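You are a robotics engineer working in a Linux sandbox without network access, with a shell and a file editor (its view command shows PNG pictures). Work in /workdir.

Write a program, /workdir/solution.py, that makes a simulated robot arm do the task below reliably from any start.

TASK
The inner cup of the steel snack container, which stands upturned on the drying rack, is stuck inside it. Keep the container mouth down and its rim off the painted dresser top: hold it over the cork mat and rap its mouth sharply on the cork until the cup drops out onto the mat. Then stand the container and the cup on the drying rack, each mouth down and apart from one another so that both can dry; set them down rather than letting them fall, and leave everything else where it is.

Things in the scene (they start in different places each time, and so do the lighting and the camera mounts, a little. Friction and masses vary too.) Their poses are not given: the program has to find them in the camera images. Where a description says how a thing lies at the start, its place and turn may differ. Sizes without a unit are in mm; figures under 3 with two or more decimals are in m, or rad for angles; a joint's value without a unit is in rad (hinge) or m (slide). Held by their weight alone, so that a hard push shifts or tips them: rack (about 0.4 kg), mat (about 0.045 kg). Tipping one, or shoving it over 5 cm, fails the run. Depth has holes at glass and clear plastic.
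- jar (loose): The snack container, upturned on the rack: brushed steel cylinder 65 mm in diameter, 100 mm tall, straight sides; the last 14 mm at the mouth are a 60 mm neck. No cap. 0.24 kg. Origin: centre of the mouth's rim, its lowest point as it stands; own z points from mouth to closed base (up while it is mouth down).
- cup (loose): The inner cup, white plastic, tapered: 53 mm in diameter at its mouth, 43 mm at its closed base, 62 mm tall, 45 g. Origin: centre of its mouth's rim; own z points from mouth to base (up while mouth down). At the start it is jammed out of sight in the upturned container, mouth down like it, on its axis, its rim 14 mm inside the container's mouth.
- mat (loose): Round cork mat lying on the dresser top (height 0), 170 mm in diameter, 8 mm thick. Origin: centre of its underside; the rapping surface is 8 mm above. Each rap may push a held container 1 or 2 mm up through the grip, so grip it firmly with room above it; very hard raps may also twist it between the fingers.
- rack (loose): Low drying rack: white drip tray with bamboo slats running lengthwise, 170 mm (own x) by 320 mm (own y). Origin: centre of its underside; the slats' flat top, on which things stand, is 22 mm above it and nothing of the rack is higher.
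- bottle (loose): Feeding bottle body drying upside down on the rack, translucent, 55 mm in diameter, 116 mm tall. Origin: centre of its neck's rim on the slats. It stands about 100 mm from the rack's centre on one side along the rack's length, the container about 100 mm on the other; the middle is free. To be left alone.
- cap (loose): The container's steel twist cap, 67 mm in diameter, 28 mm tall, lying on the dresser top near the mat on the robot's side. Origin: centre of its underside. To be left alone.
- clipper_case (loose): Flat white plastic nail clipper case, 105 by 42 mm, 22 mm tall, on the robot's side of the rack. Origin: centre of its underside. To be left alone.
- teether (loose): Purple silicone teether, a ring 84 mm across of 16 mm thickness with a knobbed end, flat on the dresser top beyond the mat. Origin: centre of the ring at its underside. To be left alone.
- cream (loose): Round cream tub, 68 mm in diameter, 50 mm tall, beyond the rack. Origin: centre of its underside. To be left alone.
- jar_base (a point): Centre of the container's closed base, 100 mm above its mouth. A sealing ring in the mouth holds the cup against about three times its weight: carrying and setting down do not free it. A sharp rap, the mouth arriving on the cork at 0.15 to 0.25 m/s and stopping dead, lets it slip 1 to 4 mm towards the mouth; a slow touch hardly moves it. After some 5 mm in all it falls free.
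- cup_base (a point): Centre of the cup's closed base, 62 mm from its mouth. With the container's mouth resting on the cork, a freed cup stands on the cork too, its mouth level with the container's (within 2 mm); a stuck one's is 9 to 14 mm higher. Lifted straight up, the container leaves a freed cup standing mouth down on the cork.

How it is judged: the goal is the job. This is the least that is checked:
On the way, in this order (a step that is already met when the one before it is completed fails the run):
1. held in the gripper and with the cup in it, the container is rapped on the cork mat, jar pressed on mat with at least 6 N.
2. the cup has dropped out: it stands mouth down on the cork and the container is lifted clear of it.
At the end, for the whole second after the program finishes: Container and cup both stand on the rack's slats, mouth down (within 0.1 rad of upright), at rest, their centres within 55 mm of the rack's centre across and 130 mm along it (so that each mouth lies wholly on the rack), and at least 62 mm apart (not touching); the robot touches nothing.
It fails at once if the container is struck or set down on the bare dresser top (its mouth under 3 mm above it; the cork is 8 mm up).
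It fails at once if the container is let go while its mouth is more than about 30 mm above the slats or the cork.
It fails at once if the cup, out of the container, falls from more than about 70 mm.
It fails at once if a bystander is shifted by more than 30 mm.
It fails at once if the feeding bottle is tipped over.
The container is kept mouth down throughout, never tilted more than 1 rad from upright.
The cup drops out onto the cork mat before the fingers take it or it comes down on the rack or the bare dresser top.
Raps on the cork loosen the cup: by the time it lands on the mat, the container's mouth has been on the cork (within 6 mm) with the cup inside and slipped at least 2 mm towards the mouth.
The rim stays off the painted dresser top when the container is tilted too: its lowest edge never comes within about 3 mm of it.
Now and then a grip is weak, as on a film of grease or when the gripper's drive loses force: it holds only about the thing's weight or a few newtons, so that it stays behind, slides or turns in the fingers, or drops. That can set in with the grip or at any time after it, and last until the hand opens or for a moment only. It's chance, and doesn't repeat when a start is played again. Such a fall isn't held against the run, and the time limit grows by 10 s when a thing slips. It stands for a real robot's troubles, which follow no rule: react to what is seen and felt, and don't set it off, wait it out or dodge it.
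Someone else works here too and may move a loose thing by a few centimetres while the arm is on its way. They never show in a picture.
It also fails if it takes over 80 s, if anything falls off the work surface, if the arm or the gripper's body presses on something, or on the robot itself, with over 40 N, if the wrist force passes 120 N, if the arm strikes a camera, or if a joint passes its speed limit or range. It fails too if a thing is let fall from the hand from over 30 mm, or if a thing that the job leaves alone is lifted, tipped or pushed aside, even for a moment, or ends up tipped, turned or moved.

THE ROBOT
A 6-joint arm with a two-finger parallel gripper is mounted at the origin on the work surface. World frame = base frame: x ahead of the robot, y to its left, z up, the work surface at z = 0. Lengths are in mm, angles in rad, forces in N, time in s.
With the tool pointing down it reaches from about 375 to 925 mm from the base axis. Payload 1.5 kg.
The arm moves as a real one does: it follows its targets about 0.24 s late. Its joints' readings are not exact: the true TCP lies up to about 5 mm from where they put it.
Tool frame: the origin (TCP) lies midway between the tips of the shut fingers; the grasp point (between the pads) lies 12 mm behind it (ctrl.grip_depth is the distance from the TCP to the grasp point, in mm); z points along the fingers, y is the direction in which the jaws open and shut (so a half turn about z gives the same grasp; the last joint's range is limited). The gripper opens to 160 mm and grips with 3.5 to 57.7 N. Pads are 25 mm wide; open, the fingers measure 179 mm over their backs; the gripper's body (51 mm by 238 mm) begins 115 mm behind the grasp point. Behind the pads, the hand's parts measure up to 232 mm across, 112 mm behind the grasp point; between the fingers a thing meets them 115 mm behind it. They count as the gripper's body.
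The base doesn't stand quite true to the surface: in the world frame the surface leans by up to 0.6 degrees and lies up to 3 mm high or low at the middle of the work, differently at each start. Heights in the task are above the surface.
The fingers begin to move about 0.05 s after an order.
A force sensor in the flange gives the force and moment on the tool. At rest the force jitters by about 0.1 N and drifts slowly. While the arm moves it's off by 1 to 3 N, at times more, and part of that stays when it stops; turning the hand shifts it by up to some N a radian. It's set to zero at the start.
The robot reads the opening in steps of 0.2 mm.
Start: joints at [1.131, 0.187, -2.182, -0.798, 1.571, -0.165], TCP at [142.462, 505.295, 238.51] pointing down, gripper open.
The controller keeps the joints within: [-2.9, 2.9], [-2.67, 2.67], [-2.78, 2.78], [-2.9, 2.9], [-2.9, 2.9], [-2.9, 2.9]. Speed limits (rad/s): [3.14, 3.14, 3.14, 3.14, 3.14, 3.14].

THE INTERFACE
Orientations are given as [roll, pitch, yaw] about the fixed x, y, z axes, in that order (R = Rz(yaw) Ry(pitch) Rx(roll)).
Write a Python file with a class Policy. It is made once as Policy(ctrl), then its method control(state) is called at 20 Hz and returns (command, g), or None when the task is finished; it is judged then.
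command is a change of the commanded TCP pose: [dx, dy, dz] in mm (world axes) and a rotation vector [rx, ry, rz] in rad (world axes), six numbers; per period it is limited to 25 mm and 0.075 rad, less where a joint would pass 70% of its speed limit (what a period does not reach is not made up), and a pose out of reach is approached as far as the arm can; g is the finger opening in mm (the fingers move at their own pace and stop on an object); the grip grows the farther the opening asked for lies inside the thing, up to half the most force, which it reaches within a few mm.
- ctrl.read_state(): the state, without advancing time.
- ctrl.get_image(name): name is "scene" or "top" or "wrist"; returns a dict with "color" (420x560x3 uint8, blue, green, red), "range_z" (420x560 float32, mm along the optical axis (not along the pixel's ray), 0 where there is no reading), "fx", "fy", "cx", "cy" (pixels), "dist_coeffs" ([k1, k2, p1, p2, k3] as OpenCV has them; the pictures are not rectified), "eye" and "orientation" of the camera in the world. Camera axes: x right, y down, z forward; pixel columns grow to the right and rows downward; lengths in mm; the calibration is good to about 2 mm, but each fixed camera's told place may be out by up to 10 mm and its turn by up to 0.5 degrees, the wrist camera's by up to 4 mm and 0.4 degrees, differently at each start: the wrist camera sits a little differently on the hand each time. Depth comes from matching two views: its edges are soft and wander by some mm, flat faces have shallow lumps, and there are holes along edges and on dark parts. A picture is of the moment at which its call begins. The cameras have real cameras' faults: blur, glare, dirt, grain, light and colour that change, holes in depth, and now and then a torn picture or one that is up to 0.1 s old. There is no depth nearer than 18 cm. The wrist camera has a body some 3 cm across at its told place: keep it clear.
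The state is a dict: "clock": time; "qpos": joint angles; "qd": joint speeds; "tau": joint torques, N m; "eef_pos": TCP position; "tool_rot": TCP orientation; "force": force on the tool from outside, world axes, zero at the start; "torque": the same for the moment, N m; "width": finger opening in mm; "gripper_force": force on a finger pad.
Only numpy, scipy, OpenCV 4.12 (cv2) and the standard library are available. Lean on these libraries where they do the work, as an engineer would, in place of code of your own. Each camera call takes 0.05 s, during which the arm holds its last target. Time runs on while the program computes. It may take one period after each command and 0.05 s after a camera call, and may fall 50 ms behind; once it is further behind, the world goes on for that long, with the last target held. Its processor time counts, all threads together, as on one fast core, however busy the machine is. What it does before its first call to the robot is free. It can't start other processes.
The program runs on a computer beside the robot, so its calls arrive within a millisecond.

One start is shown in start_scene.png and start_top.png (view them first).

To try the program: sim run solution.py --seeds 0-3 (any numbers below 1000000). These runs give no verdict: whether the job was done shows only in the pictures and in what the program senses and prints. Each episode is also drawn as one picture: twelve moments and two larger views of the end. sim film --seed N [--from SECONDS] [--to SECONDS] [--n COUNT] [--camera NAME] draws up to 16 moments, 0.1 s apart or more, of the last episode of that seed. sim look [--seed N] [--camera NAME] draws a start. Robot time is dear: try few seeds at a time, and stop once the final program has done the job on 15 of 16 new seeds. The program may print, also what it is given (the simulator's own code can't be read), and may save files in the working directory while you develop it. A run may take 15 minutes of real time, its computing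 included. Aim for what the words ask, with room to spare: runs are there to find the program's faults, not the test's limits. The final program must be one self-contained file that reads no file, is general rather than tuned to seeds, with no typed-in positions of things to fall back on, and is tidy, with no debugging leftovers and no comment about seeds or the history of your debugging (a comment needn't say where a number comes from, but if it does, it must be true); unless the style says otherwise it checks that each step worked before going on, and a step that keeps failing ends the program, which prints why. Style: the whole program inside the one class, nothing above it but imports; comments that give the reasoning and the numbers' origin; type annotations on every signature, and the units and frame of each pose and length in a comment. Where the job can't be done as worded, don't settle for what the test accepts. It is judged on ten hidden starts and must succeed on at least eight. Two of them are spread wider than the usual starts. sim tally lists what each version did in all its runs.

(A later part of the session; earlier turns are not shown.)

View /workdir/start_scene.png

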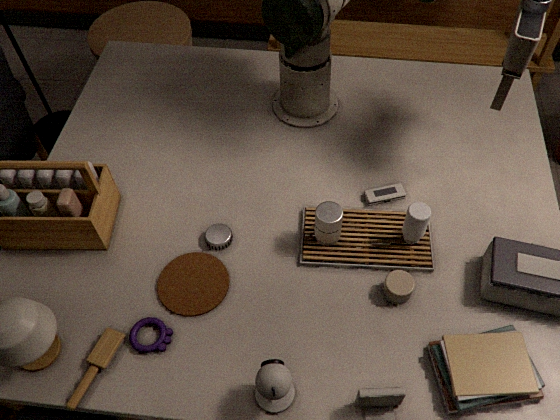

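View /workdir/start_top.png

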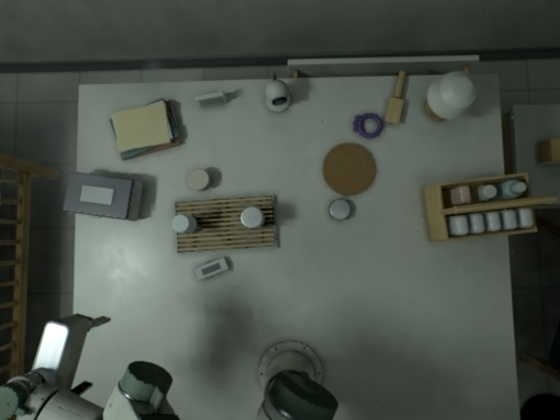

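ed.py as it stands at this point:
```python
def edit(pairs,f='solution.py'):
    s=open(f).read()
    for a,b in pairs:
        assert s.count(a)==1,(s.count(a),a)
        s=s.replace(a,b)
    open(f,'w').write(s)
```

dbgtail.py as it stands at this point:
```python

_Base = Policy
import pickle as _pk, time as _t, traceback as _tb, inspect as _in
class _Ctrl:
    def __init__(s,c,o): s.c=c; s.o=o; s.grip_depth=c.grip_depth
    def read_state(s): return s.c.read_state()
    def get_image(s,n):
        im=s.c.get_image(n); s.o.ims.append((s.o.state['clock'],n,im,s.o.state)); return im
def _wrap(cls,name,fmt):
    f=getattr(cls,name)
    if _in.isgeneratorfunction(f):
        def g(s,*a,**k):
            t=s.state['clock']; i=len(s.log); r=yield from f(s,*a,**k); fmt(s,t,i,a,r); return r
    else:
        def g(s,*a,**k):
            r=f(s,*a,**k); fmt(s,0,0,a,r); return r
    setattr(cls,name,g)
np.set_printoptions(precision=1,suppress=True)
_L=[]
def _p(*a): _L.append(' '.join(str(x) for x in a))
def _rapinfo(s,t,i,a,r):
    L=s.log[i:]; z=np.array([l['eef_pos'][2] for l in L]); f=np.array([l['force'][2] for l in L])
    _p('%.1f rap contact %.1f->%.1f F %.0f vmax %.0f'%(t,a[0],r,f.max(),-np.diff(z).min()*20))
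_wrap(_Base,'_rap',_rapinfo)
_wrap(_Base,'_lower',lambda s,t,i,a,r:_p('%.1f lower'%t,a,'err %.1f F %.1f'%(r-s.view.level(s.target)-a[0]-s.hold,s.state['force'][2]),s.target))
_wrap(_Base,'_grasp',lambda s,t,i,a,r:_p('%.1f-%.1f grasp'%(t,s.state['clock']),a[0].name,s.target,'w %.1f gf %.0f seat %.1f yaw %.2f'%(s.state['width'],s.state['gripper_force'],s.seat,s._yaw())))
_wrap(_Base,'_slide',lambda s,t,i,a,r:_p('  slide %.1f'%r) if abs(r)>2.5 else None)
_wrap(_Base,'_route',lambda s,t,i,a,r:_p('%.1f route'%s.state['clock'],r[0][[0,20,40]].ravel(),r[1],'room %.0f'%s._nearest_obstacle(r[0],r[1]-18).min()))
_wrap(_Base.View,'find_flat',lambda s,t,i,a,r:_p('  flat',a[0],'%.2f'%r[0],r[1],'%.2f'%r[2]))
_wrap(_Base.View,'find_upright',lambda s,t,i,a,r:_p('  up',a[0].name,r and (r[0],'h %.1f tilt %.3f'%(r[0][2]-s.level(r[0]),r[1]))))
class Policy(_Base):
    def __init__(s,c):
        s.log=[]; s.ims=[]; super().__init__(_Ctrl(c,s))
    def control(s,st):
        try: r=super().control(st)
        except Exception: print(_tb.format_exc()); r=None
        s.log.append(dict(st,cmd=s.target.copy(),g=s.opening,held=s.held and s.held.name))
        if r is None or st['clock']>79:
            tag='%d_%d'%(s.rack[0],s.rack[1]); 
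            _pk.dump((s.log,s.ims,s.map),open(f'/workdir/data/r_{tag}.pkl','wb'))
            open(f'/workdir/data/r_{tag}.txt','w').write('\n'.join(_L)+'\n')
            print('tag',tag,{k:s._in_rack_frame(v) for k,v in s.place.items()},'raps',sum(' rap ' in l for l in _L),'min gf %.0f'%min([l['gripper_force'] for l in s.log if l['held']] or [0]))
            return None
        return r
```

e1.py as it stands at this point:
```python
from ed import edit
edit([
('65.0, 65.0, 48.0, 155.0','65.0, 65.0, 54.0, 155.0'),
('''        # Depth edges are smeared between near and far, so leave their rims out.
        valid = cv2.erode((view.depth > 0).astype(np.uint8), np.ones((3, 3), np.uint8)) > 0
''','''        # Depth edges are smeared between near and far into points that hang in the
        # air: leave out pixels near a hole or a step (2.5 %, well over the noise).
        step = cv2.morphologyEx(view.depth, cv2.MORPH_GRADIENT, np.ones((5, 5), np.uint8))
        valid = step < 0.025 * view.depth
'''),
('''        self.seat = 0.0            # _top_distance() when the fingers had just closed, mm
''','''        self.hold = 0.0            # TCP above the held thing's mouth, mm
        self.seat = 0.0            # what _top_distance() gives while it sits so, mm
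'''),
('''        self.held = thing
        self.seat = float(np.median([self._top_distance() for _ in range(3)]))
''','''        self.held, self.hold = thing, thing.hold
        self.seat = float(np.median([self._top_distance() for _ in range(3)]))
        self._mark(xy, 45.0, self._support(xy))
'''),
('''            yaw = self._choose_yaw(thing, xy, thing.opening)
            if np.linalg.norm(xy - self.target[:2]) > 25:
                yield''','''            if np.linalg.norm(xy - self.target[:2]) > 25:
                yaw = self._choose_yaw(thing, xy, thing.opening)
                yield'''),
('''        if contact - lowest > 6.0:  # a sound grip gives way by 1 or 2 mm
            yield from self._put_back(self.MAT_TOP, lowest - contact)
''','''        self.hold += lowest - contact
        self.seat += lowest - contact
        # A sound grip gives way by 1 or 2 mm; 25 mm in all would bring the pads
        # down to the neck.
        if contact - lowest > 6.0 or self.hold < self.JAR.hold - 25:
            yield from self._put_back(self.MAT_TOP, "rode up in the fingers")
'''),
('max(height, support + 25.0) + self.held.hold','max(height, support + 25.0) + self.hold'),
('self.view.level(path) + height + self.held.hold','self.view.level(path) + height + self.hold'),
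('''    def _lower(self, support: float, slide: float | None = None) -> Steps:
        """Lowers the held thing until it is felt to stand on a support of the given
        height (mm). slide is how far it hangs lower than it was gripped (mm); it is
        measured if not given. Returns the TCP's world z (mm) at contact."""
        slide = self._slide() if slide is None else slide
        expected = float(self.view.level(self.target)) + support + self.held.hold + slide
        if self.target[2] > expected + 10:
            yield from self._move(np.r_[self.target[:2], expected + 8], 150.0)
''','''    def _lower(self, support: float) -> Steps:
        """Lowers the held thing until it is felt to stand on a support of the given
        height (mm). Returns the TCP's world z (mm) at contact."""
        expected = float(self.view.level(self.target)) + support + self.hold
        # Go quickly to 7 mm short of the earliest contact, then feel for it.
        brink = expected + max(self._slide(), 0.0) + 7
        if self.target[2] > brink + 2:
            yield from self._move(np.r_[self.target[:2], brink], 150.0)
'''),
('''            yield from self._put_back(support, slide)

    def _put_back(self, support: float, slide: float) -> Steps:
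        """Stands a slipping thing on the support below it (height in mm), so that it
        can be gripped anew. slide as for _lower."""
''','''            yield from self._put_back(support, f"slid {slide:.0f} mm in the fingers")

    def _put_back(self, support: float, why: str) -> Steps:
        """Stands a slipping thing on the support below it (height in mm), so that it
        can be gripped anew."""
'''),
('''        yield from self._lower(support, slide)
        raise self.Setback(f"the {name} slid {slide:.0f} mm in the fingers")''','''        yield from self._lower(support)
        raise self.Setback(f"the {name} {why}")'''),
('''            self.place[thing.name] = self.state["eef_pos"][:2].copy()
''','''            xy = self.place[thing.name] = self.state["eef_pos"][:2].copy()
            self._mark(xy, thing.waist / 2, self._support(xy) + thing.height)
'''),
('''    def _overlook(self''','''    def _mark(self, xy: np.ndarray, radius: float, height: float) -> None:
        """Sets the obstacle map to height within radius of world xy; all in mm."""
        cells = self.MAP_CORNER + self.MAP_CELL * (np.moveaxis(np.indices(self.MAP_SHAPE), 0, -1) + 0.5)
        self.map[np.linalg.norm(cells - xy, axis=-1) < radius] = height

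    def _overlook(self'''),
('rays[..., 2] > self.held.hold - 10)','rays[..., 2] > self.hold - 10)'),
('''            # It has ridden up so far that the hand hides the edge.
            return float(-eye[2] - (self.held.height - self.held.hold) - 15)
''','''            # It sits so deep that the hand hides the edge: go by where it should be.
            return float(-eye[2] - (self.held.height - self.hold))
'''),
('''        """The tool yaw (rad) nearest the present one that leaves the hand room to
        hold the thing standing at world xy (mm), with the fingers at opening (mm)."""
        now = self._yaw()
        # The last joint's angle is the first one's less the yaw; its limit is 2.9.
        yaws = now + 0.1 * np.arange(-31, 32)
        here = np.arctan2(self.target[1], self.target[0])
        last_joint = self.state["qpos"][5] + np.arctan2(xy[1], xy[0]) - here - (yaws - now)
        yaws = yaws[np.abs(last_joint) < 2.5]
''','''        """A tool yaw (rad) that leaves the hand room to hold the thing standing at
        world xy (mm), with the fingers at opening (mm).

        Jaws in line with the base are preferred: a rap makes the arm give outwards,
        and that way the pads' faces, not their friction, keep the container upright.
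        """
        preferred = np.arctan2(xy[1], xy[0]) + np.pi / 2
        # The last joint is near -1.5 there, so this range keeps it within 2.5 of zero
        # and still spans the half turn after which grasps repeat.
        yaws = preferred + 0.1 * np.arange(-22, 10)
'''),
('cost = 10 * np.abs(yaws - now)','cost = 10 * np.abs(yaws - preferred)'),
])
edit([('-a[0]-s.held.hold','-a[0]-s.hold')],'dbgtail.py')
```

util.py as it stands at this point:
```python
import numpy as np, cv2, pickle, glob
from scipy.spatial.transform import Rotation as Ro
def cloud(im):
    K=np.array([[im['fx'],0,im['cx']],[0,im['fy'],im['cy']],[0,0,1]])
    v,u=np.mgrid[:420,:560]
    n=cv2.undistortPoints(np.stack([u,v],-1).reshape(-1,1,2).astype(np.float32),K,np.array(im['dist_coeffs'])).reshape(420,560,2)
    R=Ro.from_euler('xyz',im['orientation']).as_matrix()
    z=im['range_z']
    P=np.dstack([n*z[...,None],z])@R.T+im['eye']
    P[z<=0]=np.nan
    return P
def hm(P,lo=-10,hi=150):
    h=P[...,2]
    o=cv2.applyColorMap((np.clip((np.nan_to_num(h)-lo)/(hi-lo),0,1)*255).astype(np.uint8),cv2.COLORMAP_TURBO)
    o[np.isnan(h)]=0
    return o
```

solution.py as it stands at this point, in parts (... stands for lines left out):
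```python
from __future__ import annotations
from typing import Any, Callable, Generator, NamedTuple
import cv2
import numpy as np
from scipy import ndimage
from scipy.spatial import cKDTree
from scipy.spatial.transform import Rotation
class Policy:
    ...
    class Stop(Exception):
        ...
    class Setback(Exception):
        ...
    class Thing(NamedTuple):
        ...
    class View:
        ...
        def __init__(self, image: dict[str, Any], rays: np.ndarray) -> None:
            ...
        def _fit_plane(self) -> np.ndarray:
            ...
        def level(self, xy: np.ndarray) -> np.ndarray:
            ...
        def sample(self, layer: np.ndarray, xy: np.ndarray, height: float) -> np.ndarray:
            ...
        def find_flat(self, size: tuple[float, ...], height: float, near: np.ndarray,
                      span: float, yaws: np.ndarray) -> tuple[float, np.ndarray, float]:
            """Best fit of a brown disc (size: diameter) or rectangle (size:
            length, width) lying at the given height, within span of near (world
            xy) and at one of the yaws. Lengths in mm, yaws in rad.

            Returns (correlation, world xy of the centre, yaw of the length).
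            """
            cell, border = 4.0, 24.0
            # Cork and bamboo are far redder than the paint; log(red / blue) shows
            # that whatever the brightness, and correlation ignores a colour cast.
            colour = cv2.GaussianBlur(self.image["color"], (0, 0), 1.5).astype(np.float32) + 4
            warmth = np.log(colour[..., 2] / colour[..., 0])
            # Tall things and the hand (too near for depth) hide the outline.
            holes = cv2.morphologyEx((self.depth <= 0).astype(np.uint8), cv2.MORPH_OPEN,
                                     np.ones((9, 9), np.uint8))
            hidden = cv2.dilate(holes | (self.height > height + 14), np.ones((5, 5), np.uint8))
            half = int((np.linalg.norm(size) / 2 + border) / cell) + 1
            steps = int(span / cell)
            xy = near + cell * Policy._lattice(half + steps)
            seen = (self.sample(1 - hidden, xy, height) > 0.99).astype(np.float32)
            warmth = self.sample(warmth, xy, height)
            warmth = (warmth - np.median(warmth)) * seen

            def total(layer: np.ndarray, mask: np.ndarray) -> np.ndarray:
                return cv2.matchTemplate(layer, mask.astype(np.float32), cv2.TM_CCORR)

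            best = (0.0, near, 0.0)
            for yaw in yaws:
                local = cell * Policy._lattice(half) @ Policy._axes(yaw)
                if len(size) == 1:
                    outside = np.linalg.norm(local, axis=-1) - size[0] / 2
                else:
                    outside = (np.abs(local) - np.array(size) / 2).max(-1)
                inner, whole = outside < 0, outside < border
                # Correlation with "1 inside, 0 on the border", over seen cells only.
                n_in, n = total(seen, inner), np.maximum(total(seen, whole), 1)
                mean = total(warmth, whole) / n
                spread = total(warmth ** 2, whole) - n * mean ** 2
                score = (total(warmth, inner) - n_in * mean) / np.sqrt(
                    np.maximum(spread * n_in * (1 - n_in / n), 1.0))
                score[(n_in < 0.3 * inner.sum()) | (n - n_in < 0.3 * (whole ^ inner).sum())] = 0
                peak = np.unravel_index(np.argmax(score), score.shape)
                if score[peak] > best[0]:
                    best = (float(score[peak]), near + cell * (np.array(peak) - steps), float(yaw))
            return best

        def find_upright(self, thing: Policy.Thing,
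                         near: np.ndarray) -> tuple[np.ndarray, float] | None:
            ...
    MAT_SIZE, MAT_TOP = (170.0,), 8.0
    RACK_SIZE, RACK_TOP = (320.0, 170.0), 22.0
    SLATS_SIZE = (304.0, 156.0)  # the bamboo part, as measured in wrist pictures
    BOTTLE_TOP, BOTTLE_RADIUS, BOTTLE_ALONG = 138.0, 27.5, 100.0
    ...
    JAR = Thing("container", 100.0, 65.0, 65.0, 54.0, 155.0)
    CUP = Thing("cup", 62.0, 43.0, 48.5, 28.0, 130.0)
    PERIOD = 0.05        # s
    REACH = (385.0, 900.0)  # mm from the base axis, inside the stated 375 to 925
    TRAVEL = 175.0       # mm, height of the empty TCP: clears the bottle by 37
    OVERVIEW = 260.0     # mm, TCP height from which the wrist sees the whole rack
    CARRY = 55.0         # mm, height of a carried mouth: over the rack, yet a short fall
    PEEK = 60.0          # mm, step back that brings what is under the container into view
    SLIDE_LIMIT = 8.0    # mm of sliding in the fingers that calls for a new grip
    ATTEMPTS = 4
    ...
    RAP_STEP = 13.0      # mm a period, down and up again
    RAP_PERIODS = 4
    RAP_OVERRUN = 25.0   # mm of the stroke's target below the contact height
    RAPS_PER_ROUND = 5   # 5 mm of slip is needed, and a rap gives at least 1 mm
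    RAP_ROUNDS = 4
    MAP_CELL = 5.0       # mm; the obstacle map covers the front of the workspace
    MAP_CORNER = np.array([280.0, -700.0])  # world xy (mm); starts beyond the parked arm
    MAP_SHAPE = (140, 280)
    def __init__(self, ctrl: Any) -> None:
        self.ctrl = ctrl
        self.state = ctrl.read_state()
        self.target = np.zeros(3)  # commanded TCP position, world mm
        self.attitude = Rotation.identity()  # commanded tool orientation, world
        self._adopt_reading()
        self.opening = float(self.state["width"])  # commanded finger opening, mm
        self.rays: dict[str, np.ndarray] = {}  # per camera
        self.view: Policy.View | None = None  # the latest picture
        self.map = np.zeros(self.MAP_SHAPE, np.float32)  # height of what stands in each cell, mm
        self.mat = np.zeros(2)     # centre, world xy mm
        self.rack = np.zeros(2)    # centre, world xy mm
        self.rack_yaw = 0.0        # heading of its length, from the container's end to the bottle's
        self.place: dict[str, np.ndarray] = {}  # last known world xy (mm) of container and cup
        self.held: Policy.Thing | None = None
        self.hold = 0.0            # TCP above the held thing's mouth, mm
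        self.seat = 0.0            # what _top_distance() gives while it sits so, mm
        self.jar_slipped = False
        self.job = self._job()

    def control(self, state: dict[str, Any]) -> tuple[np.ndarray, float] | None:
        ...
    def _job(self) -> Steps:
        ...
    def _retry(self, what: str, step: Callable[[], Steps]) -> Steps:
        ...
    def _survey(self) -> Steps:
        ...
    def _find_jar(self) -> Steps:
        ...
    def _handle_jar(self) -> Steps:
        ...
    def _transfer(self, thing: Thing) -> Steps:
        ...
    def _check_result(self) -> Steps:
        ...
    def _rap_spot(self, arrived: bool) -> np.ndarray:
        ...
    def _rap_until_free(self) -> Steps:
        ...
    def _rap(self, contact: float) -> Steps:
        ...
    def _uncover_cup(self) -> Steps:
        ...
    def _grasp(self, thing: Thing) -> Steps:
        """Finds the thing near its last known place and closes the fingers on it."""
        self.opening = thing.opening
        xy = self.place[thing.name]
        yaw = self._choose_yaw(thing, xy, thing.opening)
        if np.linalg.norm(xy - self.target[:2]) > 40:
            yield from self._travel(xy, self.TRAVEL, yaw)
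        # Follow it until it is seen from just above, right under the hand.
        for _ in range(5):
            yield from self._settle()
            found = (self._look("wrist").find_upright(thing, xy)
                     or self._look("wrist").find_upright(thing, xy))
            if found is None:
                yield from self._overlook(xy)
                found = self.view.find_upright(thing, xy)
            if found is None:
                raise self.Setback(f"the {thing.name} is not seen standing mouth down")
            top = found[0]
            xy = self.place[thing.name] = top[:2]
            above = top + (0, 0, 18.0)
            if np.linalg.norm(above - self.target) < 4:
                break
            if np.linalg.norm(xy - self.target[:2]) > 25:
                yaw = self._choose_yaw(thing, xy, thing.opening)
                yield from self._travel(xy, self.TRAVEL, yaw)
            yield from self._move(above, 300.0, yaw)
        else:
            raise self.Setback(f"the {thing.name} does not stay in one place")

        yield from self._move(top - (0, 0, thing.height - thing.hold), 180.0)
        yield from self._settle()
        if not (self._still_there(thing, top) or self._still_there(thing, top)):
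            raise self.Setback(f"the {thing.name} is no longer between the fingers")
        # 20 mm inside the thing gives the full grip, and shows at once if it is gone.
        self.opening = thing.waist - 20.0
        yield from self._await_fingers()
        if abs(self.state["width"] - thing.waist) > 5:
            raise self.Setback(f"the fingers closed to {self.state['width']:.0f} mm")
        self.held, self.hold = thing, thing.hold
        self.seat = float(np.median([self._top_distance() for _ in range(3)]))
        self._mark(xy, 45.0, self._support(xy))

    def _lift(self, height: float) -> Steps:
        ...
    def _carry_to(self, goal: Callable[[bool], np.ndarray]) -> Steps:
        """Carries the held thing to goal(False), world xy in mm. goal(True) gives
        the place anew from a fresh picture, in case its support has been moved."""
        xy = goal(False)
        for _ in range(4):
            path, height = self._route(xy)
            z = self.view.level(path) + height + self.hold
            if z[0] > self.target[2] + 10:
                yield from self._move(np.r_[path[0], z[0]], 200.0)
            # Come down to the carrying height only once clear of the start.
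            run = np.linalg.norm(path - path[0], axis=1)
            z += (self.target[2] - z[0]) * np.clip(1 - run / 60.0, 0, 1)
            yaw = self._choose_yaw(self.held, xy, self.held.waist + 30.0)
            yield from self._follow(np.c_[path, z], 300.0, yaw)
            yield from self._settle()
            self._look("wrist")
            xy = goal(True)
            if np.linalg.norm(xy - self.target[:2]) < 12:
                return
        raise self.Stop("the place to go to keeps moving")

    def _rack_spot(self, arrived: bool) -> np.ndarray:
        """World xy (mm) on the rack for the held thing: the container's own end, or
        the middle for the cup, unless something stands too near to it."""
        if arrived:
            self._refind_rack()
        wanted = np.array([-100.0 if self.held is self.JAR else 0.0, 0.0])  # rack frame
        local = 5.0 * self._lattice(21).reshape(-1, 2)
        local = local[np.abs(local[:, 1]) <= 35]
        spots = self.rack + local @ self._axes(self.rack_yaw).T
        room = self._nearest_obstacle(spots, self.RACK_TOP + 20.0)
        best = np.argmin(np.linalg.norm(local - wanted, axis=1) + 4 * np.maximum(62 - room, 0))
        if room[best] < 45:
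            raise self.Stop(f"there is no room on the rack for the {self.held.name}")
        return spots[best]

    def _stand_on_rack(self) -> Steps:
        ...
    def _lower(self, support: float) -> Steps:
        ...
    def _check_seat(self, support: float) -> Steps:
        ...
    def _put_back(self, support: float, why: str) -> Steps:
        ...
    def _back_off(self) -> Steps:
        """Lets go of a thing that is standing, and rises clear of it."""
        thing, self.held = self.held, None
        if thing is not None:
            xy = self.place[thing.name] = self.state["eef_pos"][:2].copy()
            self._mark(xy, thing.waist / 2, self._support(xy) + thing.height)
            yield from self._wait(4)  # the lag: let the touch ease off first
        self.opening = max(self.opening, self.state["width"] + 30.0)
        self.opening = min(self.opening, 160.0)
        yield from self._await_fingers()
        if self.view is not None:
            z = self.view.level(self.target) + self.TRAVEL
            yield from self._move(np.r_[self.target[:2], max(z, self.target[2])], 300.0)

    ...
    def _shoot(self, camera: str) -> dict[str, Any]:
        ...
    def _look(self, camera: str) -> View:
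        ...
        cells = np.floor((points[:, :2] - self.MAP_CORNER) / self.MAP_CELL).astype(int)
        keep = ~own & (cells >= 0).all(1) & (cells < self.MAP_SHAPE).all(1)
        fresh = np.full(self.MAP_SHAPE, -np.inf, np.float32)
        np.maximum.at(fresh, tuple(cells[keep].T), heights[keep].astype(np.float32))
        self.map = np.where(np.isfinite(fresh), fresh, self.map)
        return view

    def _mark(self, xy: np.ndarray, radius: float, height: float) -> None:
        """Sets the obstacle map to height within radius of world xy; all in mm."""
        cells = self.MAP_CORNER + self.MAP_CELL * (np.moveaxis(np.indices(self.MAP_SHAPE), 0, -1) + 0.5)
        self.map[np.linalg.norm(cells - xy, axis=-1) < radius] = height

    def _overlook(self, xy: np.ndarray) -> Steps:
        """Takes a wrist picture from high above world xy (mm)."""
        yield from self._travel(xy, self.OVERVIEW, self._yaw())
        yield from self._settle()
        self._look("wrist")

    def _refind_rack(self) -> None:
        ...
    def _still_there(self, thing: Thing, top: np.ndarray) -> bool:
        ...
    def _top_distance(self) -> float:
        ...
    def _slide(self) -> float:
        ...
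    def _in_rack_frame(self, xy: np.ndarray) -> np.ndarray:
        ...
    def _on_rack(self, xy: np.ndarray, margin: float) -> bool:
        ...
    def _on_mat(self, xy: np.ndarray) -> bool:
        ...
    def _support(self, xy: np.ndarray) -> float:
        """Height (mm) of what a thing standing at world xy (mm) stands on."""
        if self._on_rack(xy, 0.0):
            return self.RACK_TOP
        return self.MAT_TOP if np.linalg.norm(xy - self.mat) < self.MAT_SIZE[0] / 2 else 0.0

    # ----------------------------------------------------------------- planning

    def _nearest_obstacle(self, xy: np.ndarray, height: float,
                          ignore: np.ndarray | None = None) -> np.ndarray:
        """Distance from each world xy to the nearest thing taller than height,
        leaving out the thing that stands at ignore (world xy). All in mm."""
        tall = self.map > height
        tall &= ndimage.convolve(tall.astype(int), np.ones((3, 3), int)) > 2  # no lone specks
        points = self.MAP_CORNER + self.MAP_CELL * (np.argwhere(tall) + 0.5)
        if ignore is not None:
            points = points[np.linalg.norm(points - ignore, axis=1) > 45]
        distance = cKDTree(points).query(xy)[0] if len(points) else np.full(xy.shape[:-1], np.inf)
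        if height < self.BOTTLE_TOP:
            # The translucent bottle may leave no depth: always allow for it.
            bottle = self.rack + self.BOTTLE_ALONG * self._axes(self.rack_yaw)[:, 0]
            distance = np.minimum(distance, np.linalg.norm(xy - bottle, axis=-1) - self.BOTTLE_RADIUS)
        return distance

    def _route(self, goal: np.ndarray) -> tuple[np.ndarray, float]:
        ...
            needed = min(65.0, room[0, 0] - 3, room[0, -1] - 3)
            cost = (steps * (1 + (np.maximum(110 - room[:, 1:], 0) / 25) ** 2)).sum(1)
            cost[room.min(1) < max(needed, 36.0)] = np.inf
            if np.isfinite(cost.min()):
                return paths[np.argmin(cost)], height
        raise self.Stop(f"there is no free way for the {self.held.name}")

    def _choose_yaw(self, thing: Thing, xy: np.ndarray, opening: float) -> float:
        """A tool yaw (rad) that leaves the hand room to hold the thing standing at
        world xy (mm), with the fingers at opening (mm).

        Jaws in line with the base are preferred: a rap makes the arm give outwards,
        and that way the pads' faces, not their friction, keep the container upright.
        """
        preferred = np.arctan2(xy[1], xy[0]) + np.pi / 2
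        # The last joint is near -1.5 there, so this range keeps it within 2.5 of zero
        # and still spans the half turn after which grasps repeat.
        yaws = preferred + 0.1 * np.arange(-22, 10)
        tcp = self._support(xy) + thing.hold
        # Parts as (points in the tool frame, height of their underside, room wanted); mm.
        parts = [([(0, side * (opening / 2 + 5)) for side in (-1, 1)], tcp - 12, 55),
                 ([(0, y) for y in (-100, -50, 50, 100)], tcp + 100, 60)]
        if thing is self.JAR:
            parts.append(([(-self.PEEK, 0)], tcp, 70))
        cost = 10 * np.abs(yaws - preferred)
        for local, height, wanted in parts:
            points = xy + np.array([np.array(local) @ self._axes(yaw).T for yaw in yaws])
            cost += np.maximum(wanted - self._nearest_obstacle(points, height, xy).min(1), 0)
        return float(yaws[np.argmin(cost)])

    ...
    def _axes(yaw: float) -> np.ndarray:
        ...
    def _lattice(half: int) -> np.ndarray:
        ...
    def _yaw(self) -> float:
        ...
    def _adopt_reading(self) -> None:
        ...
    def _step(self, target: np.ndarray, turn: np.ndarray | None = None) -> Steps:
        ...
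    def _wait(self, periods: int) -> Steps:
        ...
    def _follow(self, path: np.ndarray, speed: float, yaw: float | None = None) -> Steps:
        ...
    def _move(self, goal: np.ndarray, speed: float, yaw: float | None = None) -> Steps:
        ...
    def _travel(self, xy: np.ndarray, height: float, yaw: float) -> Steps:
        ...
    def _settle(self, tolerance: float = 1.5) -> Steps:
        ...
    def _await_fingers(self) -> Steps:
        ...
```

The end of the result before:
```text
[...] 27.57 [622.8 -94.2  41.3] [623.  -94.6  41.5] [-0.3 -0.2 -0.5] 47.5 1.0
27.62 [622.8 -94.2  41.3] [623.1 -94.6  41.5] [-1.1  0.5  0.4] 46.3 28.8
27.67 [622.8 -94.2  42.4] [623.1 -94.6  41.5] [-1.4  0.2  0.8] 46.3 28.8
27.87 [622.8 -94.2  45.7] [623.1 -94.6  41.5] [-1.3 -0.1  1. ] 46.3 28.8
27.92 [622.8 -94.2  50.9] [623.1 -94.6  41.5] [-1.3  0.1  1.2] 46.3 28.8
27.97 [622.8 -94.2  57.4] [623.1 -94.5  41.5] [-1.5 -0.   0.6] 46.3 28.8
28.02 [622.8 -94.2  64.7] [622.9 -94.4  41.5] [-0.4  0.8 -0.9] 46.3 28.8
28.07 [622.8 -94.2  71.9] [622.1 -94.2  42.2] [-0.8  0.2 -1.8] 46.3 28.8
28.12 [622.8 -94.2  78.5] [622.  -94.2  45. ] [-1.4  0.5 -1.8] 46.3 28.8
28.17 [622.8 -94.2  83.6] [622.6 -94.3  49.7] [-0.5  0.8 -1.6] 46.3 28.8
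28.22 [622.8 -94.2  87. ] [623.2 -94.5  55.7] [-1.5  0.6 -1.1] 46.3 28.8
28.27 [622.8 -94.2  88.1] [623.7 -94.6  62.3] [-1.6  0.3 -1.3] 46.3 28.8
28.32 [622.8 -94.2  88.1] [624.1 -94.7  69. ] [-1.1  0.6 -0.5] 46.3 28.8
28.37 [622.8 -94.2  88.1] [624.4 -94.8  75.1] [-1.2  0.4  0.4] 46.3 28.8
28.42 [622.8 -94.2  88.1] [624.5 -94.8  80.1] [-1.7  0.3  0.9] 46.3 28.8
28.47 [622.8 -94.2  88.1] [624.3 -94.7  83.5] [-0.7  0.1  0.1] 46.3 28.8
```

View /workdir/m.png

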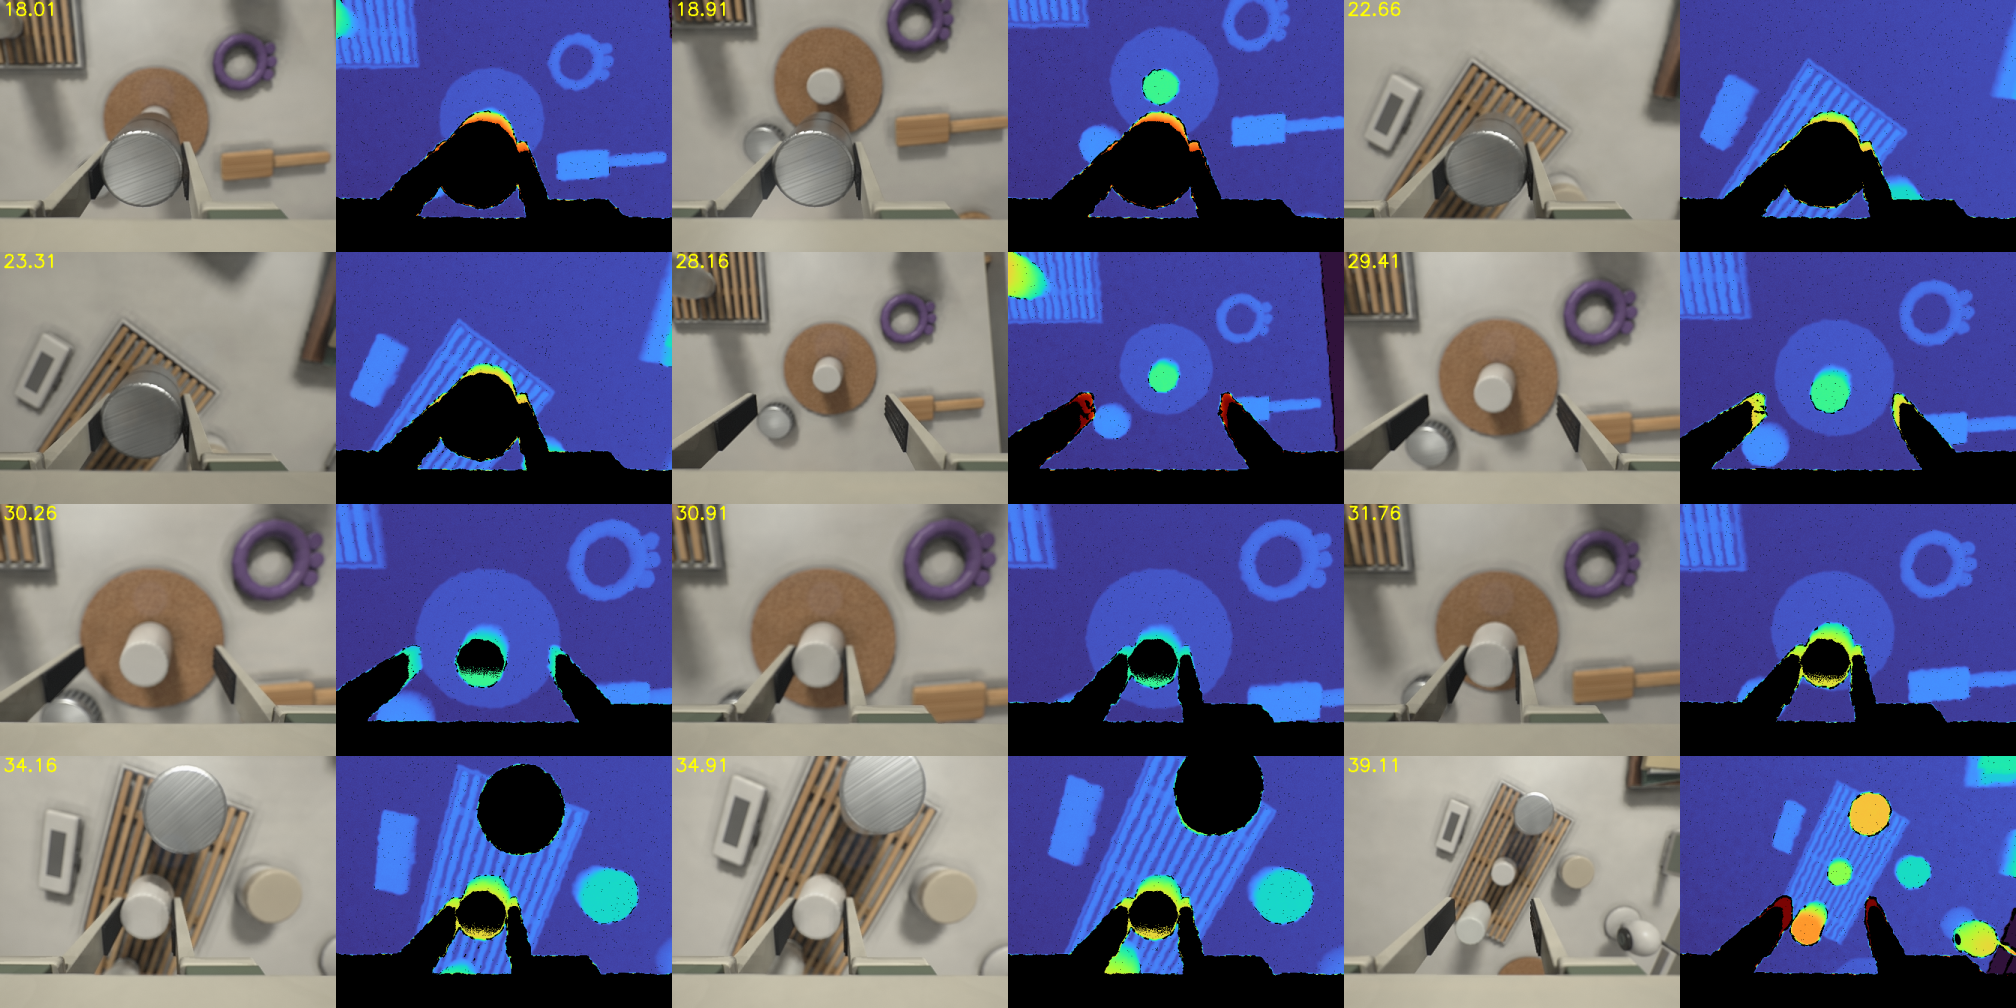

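```bash
cd /workdir; cat > e2.py <<'E'
from ed import edit
s=open('solution.py').read()
a=s.index('    def _nearest_obstacle(');b=s.index('    def _choose_yaw(')
s=s[:a]+'''    def _obstacles(self) -> np.ndarray:
        """The obstacle map (heights, mm) without lone specks, and with the bottle at
        its usual place on the rack as well: being translucent it may give no depth."""
        heights = ndimage.rank_filter(self.map, -3, size=3)
        bottle = self.rack + self.BOTTLE_ALONG * self._axes(self.rack_yaw)[:, 0]
        heights[self._disc(bottle, self.BOTTLE_RADIUS)] = self.BOTTLE_TOP
        return heights

    def _disc(self, xy: np.ndarray, radius: float) -> np.ndarray:
        """Mask of the map's cells within radius of world xy; mm."""
        return np.linalg.norm(self.cells - xy, axis=-1) < radius

    def _nearest_obstacle(self, xy: np.ndarray, height: float,
                          ignore: np.ndarray | None = None) -> np.ndarray:
        """Distance from each world xy to the nearest thing taller than height,
        leaving out the thing that stands at ignore (world xy). All in mm."""
        tall = self._obstacles() > height
        if ignore is not None:
            tall &= ~self._disc(ignore, 45.0)
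        if not tall.any():
            return np.full(xy.shape[:-1], np.inf)
        return cKDTree(self.cells[tall]).query(xy)[0]

    def _route(self, goal: np.ndarray) -> np.ndarray:
        """A path of the TCP (world xyz, mm) that takes the held thing to above goal
        (world xy, mm). It keeps low and goes round tall things where it can, so that
        a slip is no great fall, and rises over those it has to pass close by."""
        start = self.target[:2]
        length = np.linalg.norm(goal - start)
        # Candidates: parabolas, with their control point anywhere round the midpoint.
        bends = (start + goal) / 2 + length / 12 * self._lattice(9).reshape(-1, 1, 2)
        u = np.linspace(0, 1, 61)[:, None]
        paths = (1 - u) ** 2 * start + 2 * u * (1 - u) * bends + u ** 2 * goal
        radii = np.linalg.norm(paths, axis=-1)
        paths = paths[radii.min(1) > min(self.REACH[0], radii[0, 0], radii[0, -1]) - 1]
        if not len(paths):
            raise self.Stop(f"there is no way within reach for the {self.held.name}")
        steps = np.linalg.norm(np.diff(paths, axis=1, prepend=paths[:, :1]), axis=-1)
        run = np.cumsum(steps, axis=1)

        # Pass 18 mm over whatever is within the fingers' backs (10 mm) plus 20 mm.
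        cells = round((self.held.waist / 2 + 30) / self.MAP_CELL)
        footprint = (np.linalg.norm(self._lattice(cells), axis=-1) <= cells).astype(np.uint8)
        needed = np.maximum(cv2.dilate(self._obstacles(), footprint) + 18, self.CARRY)
        index = np.moveaxis((paths - self.cells[0, 0]) / self.MAP_CELL, -1, 0)
        heights = ndimage.map_coordinates(needed, index, order=0, mode="nearest")
        heights[:, 0] = np.maximum(heights[:, 0], self.target[2] - self.view.level(start) - self.hold)
        # Ramp up and down at 1 in 1.
        heights = (heights[:, None] - np.abs(run[:, None] - run[..., None])).max(-1)

        room = self._nearest_obstacle(paths, self.CARRY - 18)
        cost = steps * (1 + (heights - self.CARRY) / 10 + np.maximum(110 - room, 0) / 25)
        best = np.argmin(cost.sum(1))
        return np.c_[paths[best], self.view.level(paths[best]) + heights[best] + self.hold]

'''+s[b:]
open('solution.py','w').write(s)
edit([
('''            path, height = self._route(xy)
            z = self.view.level(path) + height + self.hold
            if z[0] > self.target[2] + 10:
                yield from self._move(np.r_[path[0], z[0]], 200.0)
            # Come down to the carrying height only once clear of the start.
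            run = np.linalg.norm(path - path[0], axis=1)
            z += (self.target[2] - z[0]) * np.clip(1 - run / 60.0, 0, 1)
            yaw = self._choose_yaw(self.held, xy, self.held.waist + 30.0)
            yield from self._follow(np.c_[path, z], 300.0, yaw)
''','''            path = self._route(xy)
            yield from self._move(path[0], 200.0)
            yield from self._follow(path, 300.0, self._choose_yaw(self.held, xy, self.held.waist + 30))
'''),
('''    def _mark(self, xy: np.ndarray, radius: float, height: float) -> None:
        """Sets the obstacle map to height within radius of world xy; all in mm."""
        cells = self.MAP_CORNER + self.MAP_CELL * (np.moveaxis(np.indices(self.MAP_SHAPE), 0, -1) + 0.5)
        self.map[np.linalg.norm(cells - xy, axis=-1) < radius] = height

''',''),
('self._mark(xy, 45.0, self._support(xy))','self.map[self._disc(xy, 45.0)] = self._support(xy)'),
('self._mark(xy, thing.waist / 2, self._support(xy) + thing.height)','self.map[self._disc(xy, thing.waist / 2)] = self._support(xy) + thing.height'),
('''        self.mat = np.zeros(2) ''','''        # World xy (mm) of each cell's centre.
        self.cells = self.MAP_CORNER + self.MAP_CELL * (np.dstack(np.indices(self.MAP_SHAPE)) + 0.5)
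        self.mat = np.zeros(2) '''),
('''        if thing is self.JAR:
            parts''','''        if self.CUP.name not in self.place:
            parts'''),
('np.maximum(62 - room, 0)','np.maximum(66 - room, 0)'),
('''            colour = cv2.GaussianBlur(self.image["color"], (0, 0), 1.5).astype(np.float32) + 4
''','''            # A blur of one cell merges the slats.
            blur = cell * self.image["fx"] / (self.eye[2] - height)
            colour = cv2.GaussianBlur(self.image["color"], (0, 0), blur).astype(np.float32) + 4
'''),
('''                score[(n_in < 0.3 * inner.sum()) | (n - n_in < 0.3 * (whole ^ inner).sum())] = 0
''','''                # A wide search must see most of the shape; near a known place a part will do.
                least = 0.5 if span > 150 else 0.15
                score[(n_in < least * inner.sum()) | (n - n_in < least * (whole ^ inner).sum())] = 0
'''),
])
edit([("r[0][[0,20,40]].ravel(),r[1],'room %.0f'%s._nearest_obstacle(r[0],r[1]-18).min()","r[[0,30,60]].ravel(),'hmax %.0f'%(r[:,2].max()-s.hold),'room %.0f'%s._nearest_obstacle(r[10:,:2],37).min()"),
("_pk.dump((s.log,s.ims,s.map)","_pk.dump((s.log,[(t,n,dict(im,range_z=im['range_z'].astype('f2')),q) for i,(t,n,im,q) in enumerate(s.ims) if i==0 or t!=s.ims[i-1][0] or n!='wrist'][-52:],s.map)")],'dbgtail.py')
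edit([("z=im['range_z']","z=im['range_z'].astype('f4')")],'util.py')
E
python3 e2.py; cat > t1.py <<'E'
from util import *
from solution import Policy as P
np.set_printoptions(precision=1,suppress=True)
class C:
    def get_image(s,n): return s.im
    def read_state(s): return s.st
for tag,yaw in(('526_116',1.3),('518_-148',1.85),('474_208',1.28)):
    log,ims,m=pickle.load(open(f'data/r_{tag}.pkl','rb')); c=C(); c.st=log[0]; p=P(c); r=np.array(tag.split('_'),float); last=0
    for t,n,im,st in ims:
        if n=='wrist' and (t==last or np.linalg.norm(st['eef_pos'][:2]-r)>130): continue
        last=t; c.im=im; p.state=st; v=p._look(n)
        if n!='wrist': print(n,v.find_flat(P.SLATS_SIZE,22,np.array([640,0]),440,np.arange(0,3.14,.16)),v.find_flat(P.MAT_SIZE,8,np.array([640,0]),500,[0]))
        else: print(tag,round(t,1),st['eef_pos'],'%.2f %s %.2f'%v.find_flat(P.SLATS_SIZE,22,r,60,yaw+.04*np.arange(-5,6)))
E
python3 t1.py
```

```text
scene (0.8712570667266846, array([520., 128.]), 1.28) (0.9520272016525269, array([ 648., -156.]), 0.0)
top (0.8252177238464355, array([528., 120.]), 1.28) (0.9303519129753113, array([ 656., -164.]), 0.0)
526_116 3.2 [523.  129.7 269.9] 0.90 [526. 116.] 1.30
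526_116 4.7 [549.3 213.9 181.4] 0.91 [526. 116.] 1.30
526_116 5.5 [550.3 216.6 145.7] 0.90 [526. 116.] 1.30
526_116 6.6 [551.4 217.   81.1] 0.93 [526. 120.] 1.30
526_116 7.3 [550.8 216.8  79.8] 0.93 [526. 120.] 1.30
526_116 8.0 [552.1 217.  111.4] 0.93 [526. 120.] 1.30
526_116 22.7 [550.4 211.9 100.7] 0.93 [526. 120.] 1.30
526_116 23.3 [554.8 226.8 101. ] 0.93 [526. 120.] 1.30
526_116 34.2 [527.6 139.3  85.4] 0.90 [526. 116.] 1.30
526_116 34.9 [526.7 117.2  85.6] 0.88 [526. 116.] 1.30
526_116 39.1 [526.  115.7 262. ] 0.87 [526. 116.] 1.30
scene (0.90392005443573, array([ 524., -148.]), 1.92) (0.9496920108795166, array([460., 296.]), 0.0)
top (0.8732321262359619, array([ 512., -132.]), 1.92) (0.9319709539413452, array([448., 312.]), 0.0)
518_-148 3.9 [ 529.  -142.6  250.2] 0.93 [ 518. -148.] 1.81
518_-148 5.3 [488.6 -48.8 178.1] 0.93 [ 518. -148.] 1.81
518_-148 6.1 [489.  -48.5 143.9] 0.93 [ 518. -148.] 1.81
518_-148 7.2 [489.7 -49.   79.5] 0.94 [ 522. -148.] 1.85
518_-148 7.9 [489.3 -48.8  78.6] 0.94 [ 522. -148.] 1.85
518_-148 8.7 [488.8 -48.5 108.9] 0.94 [ 522. -148.] 1.85
518_-148 20.8 [492.8 -50.6 102.9] 0.94 [ 522. -148.] 1.85
518_-148 32.2 [ 529.7 -140.5   86.3] 0.94 [ 522. -152.] 1.85
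518_-148 32.9 [ 523.3 -151.2   86.2] 0.93 [ 522. -152.] 1.81
518_-148 37.0 [ 521.9 -155.8  260.7] 0.93 [ 518. -148.] 1.81
scene (0.8504317998886108, array([472., 216.]), 1.28) (0.9494145512580872, array([624., -96.]), 0.0)
top (0.8536329865455627, array([480., 216.]), 1.28) (0.9218109250068665, array([632., -96.]), 0.0)
474_208 2.9 [480.7 221.5 272.5] 0.94 [474. 208.] 1.28
474_208 4.4 [448.1 117.3 182.3] 0.95 [478. 212.] 1.28
474_208 5.1 [450.5 116.5 147.5] 0.95 [478. 212.] 1.28
474_208 6.3 [451.7 116.6  82.9] 0.94 [478. 212.] 1.28
474_208 7.0 [451.  116.5  82. ] 0.94 [478. 212.] 1.28
474_208 7.8 [450.8 116.4 112.5] 0.95 [478. 212.] 1.28
474_208 20.4 [446.4 115.1 107.8] 0.95 [478. 212.] 1.28
474_208 31.5 [479.9 211.5 129.5] 0.94 [478. 212.] 1.28
474_208 35.9 [478.1 211.7 265.4] 0.94 [478. 212.] 1.28
```

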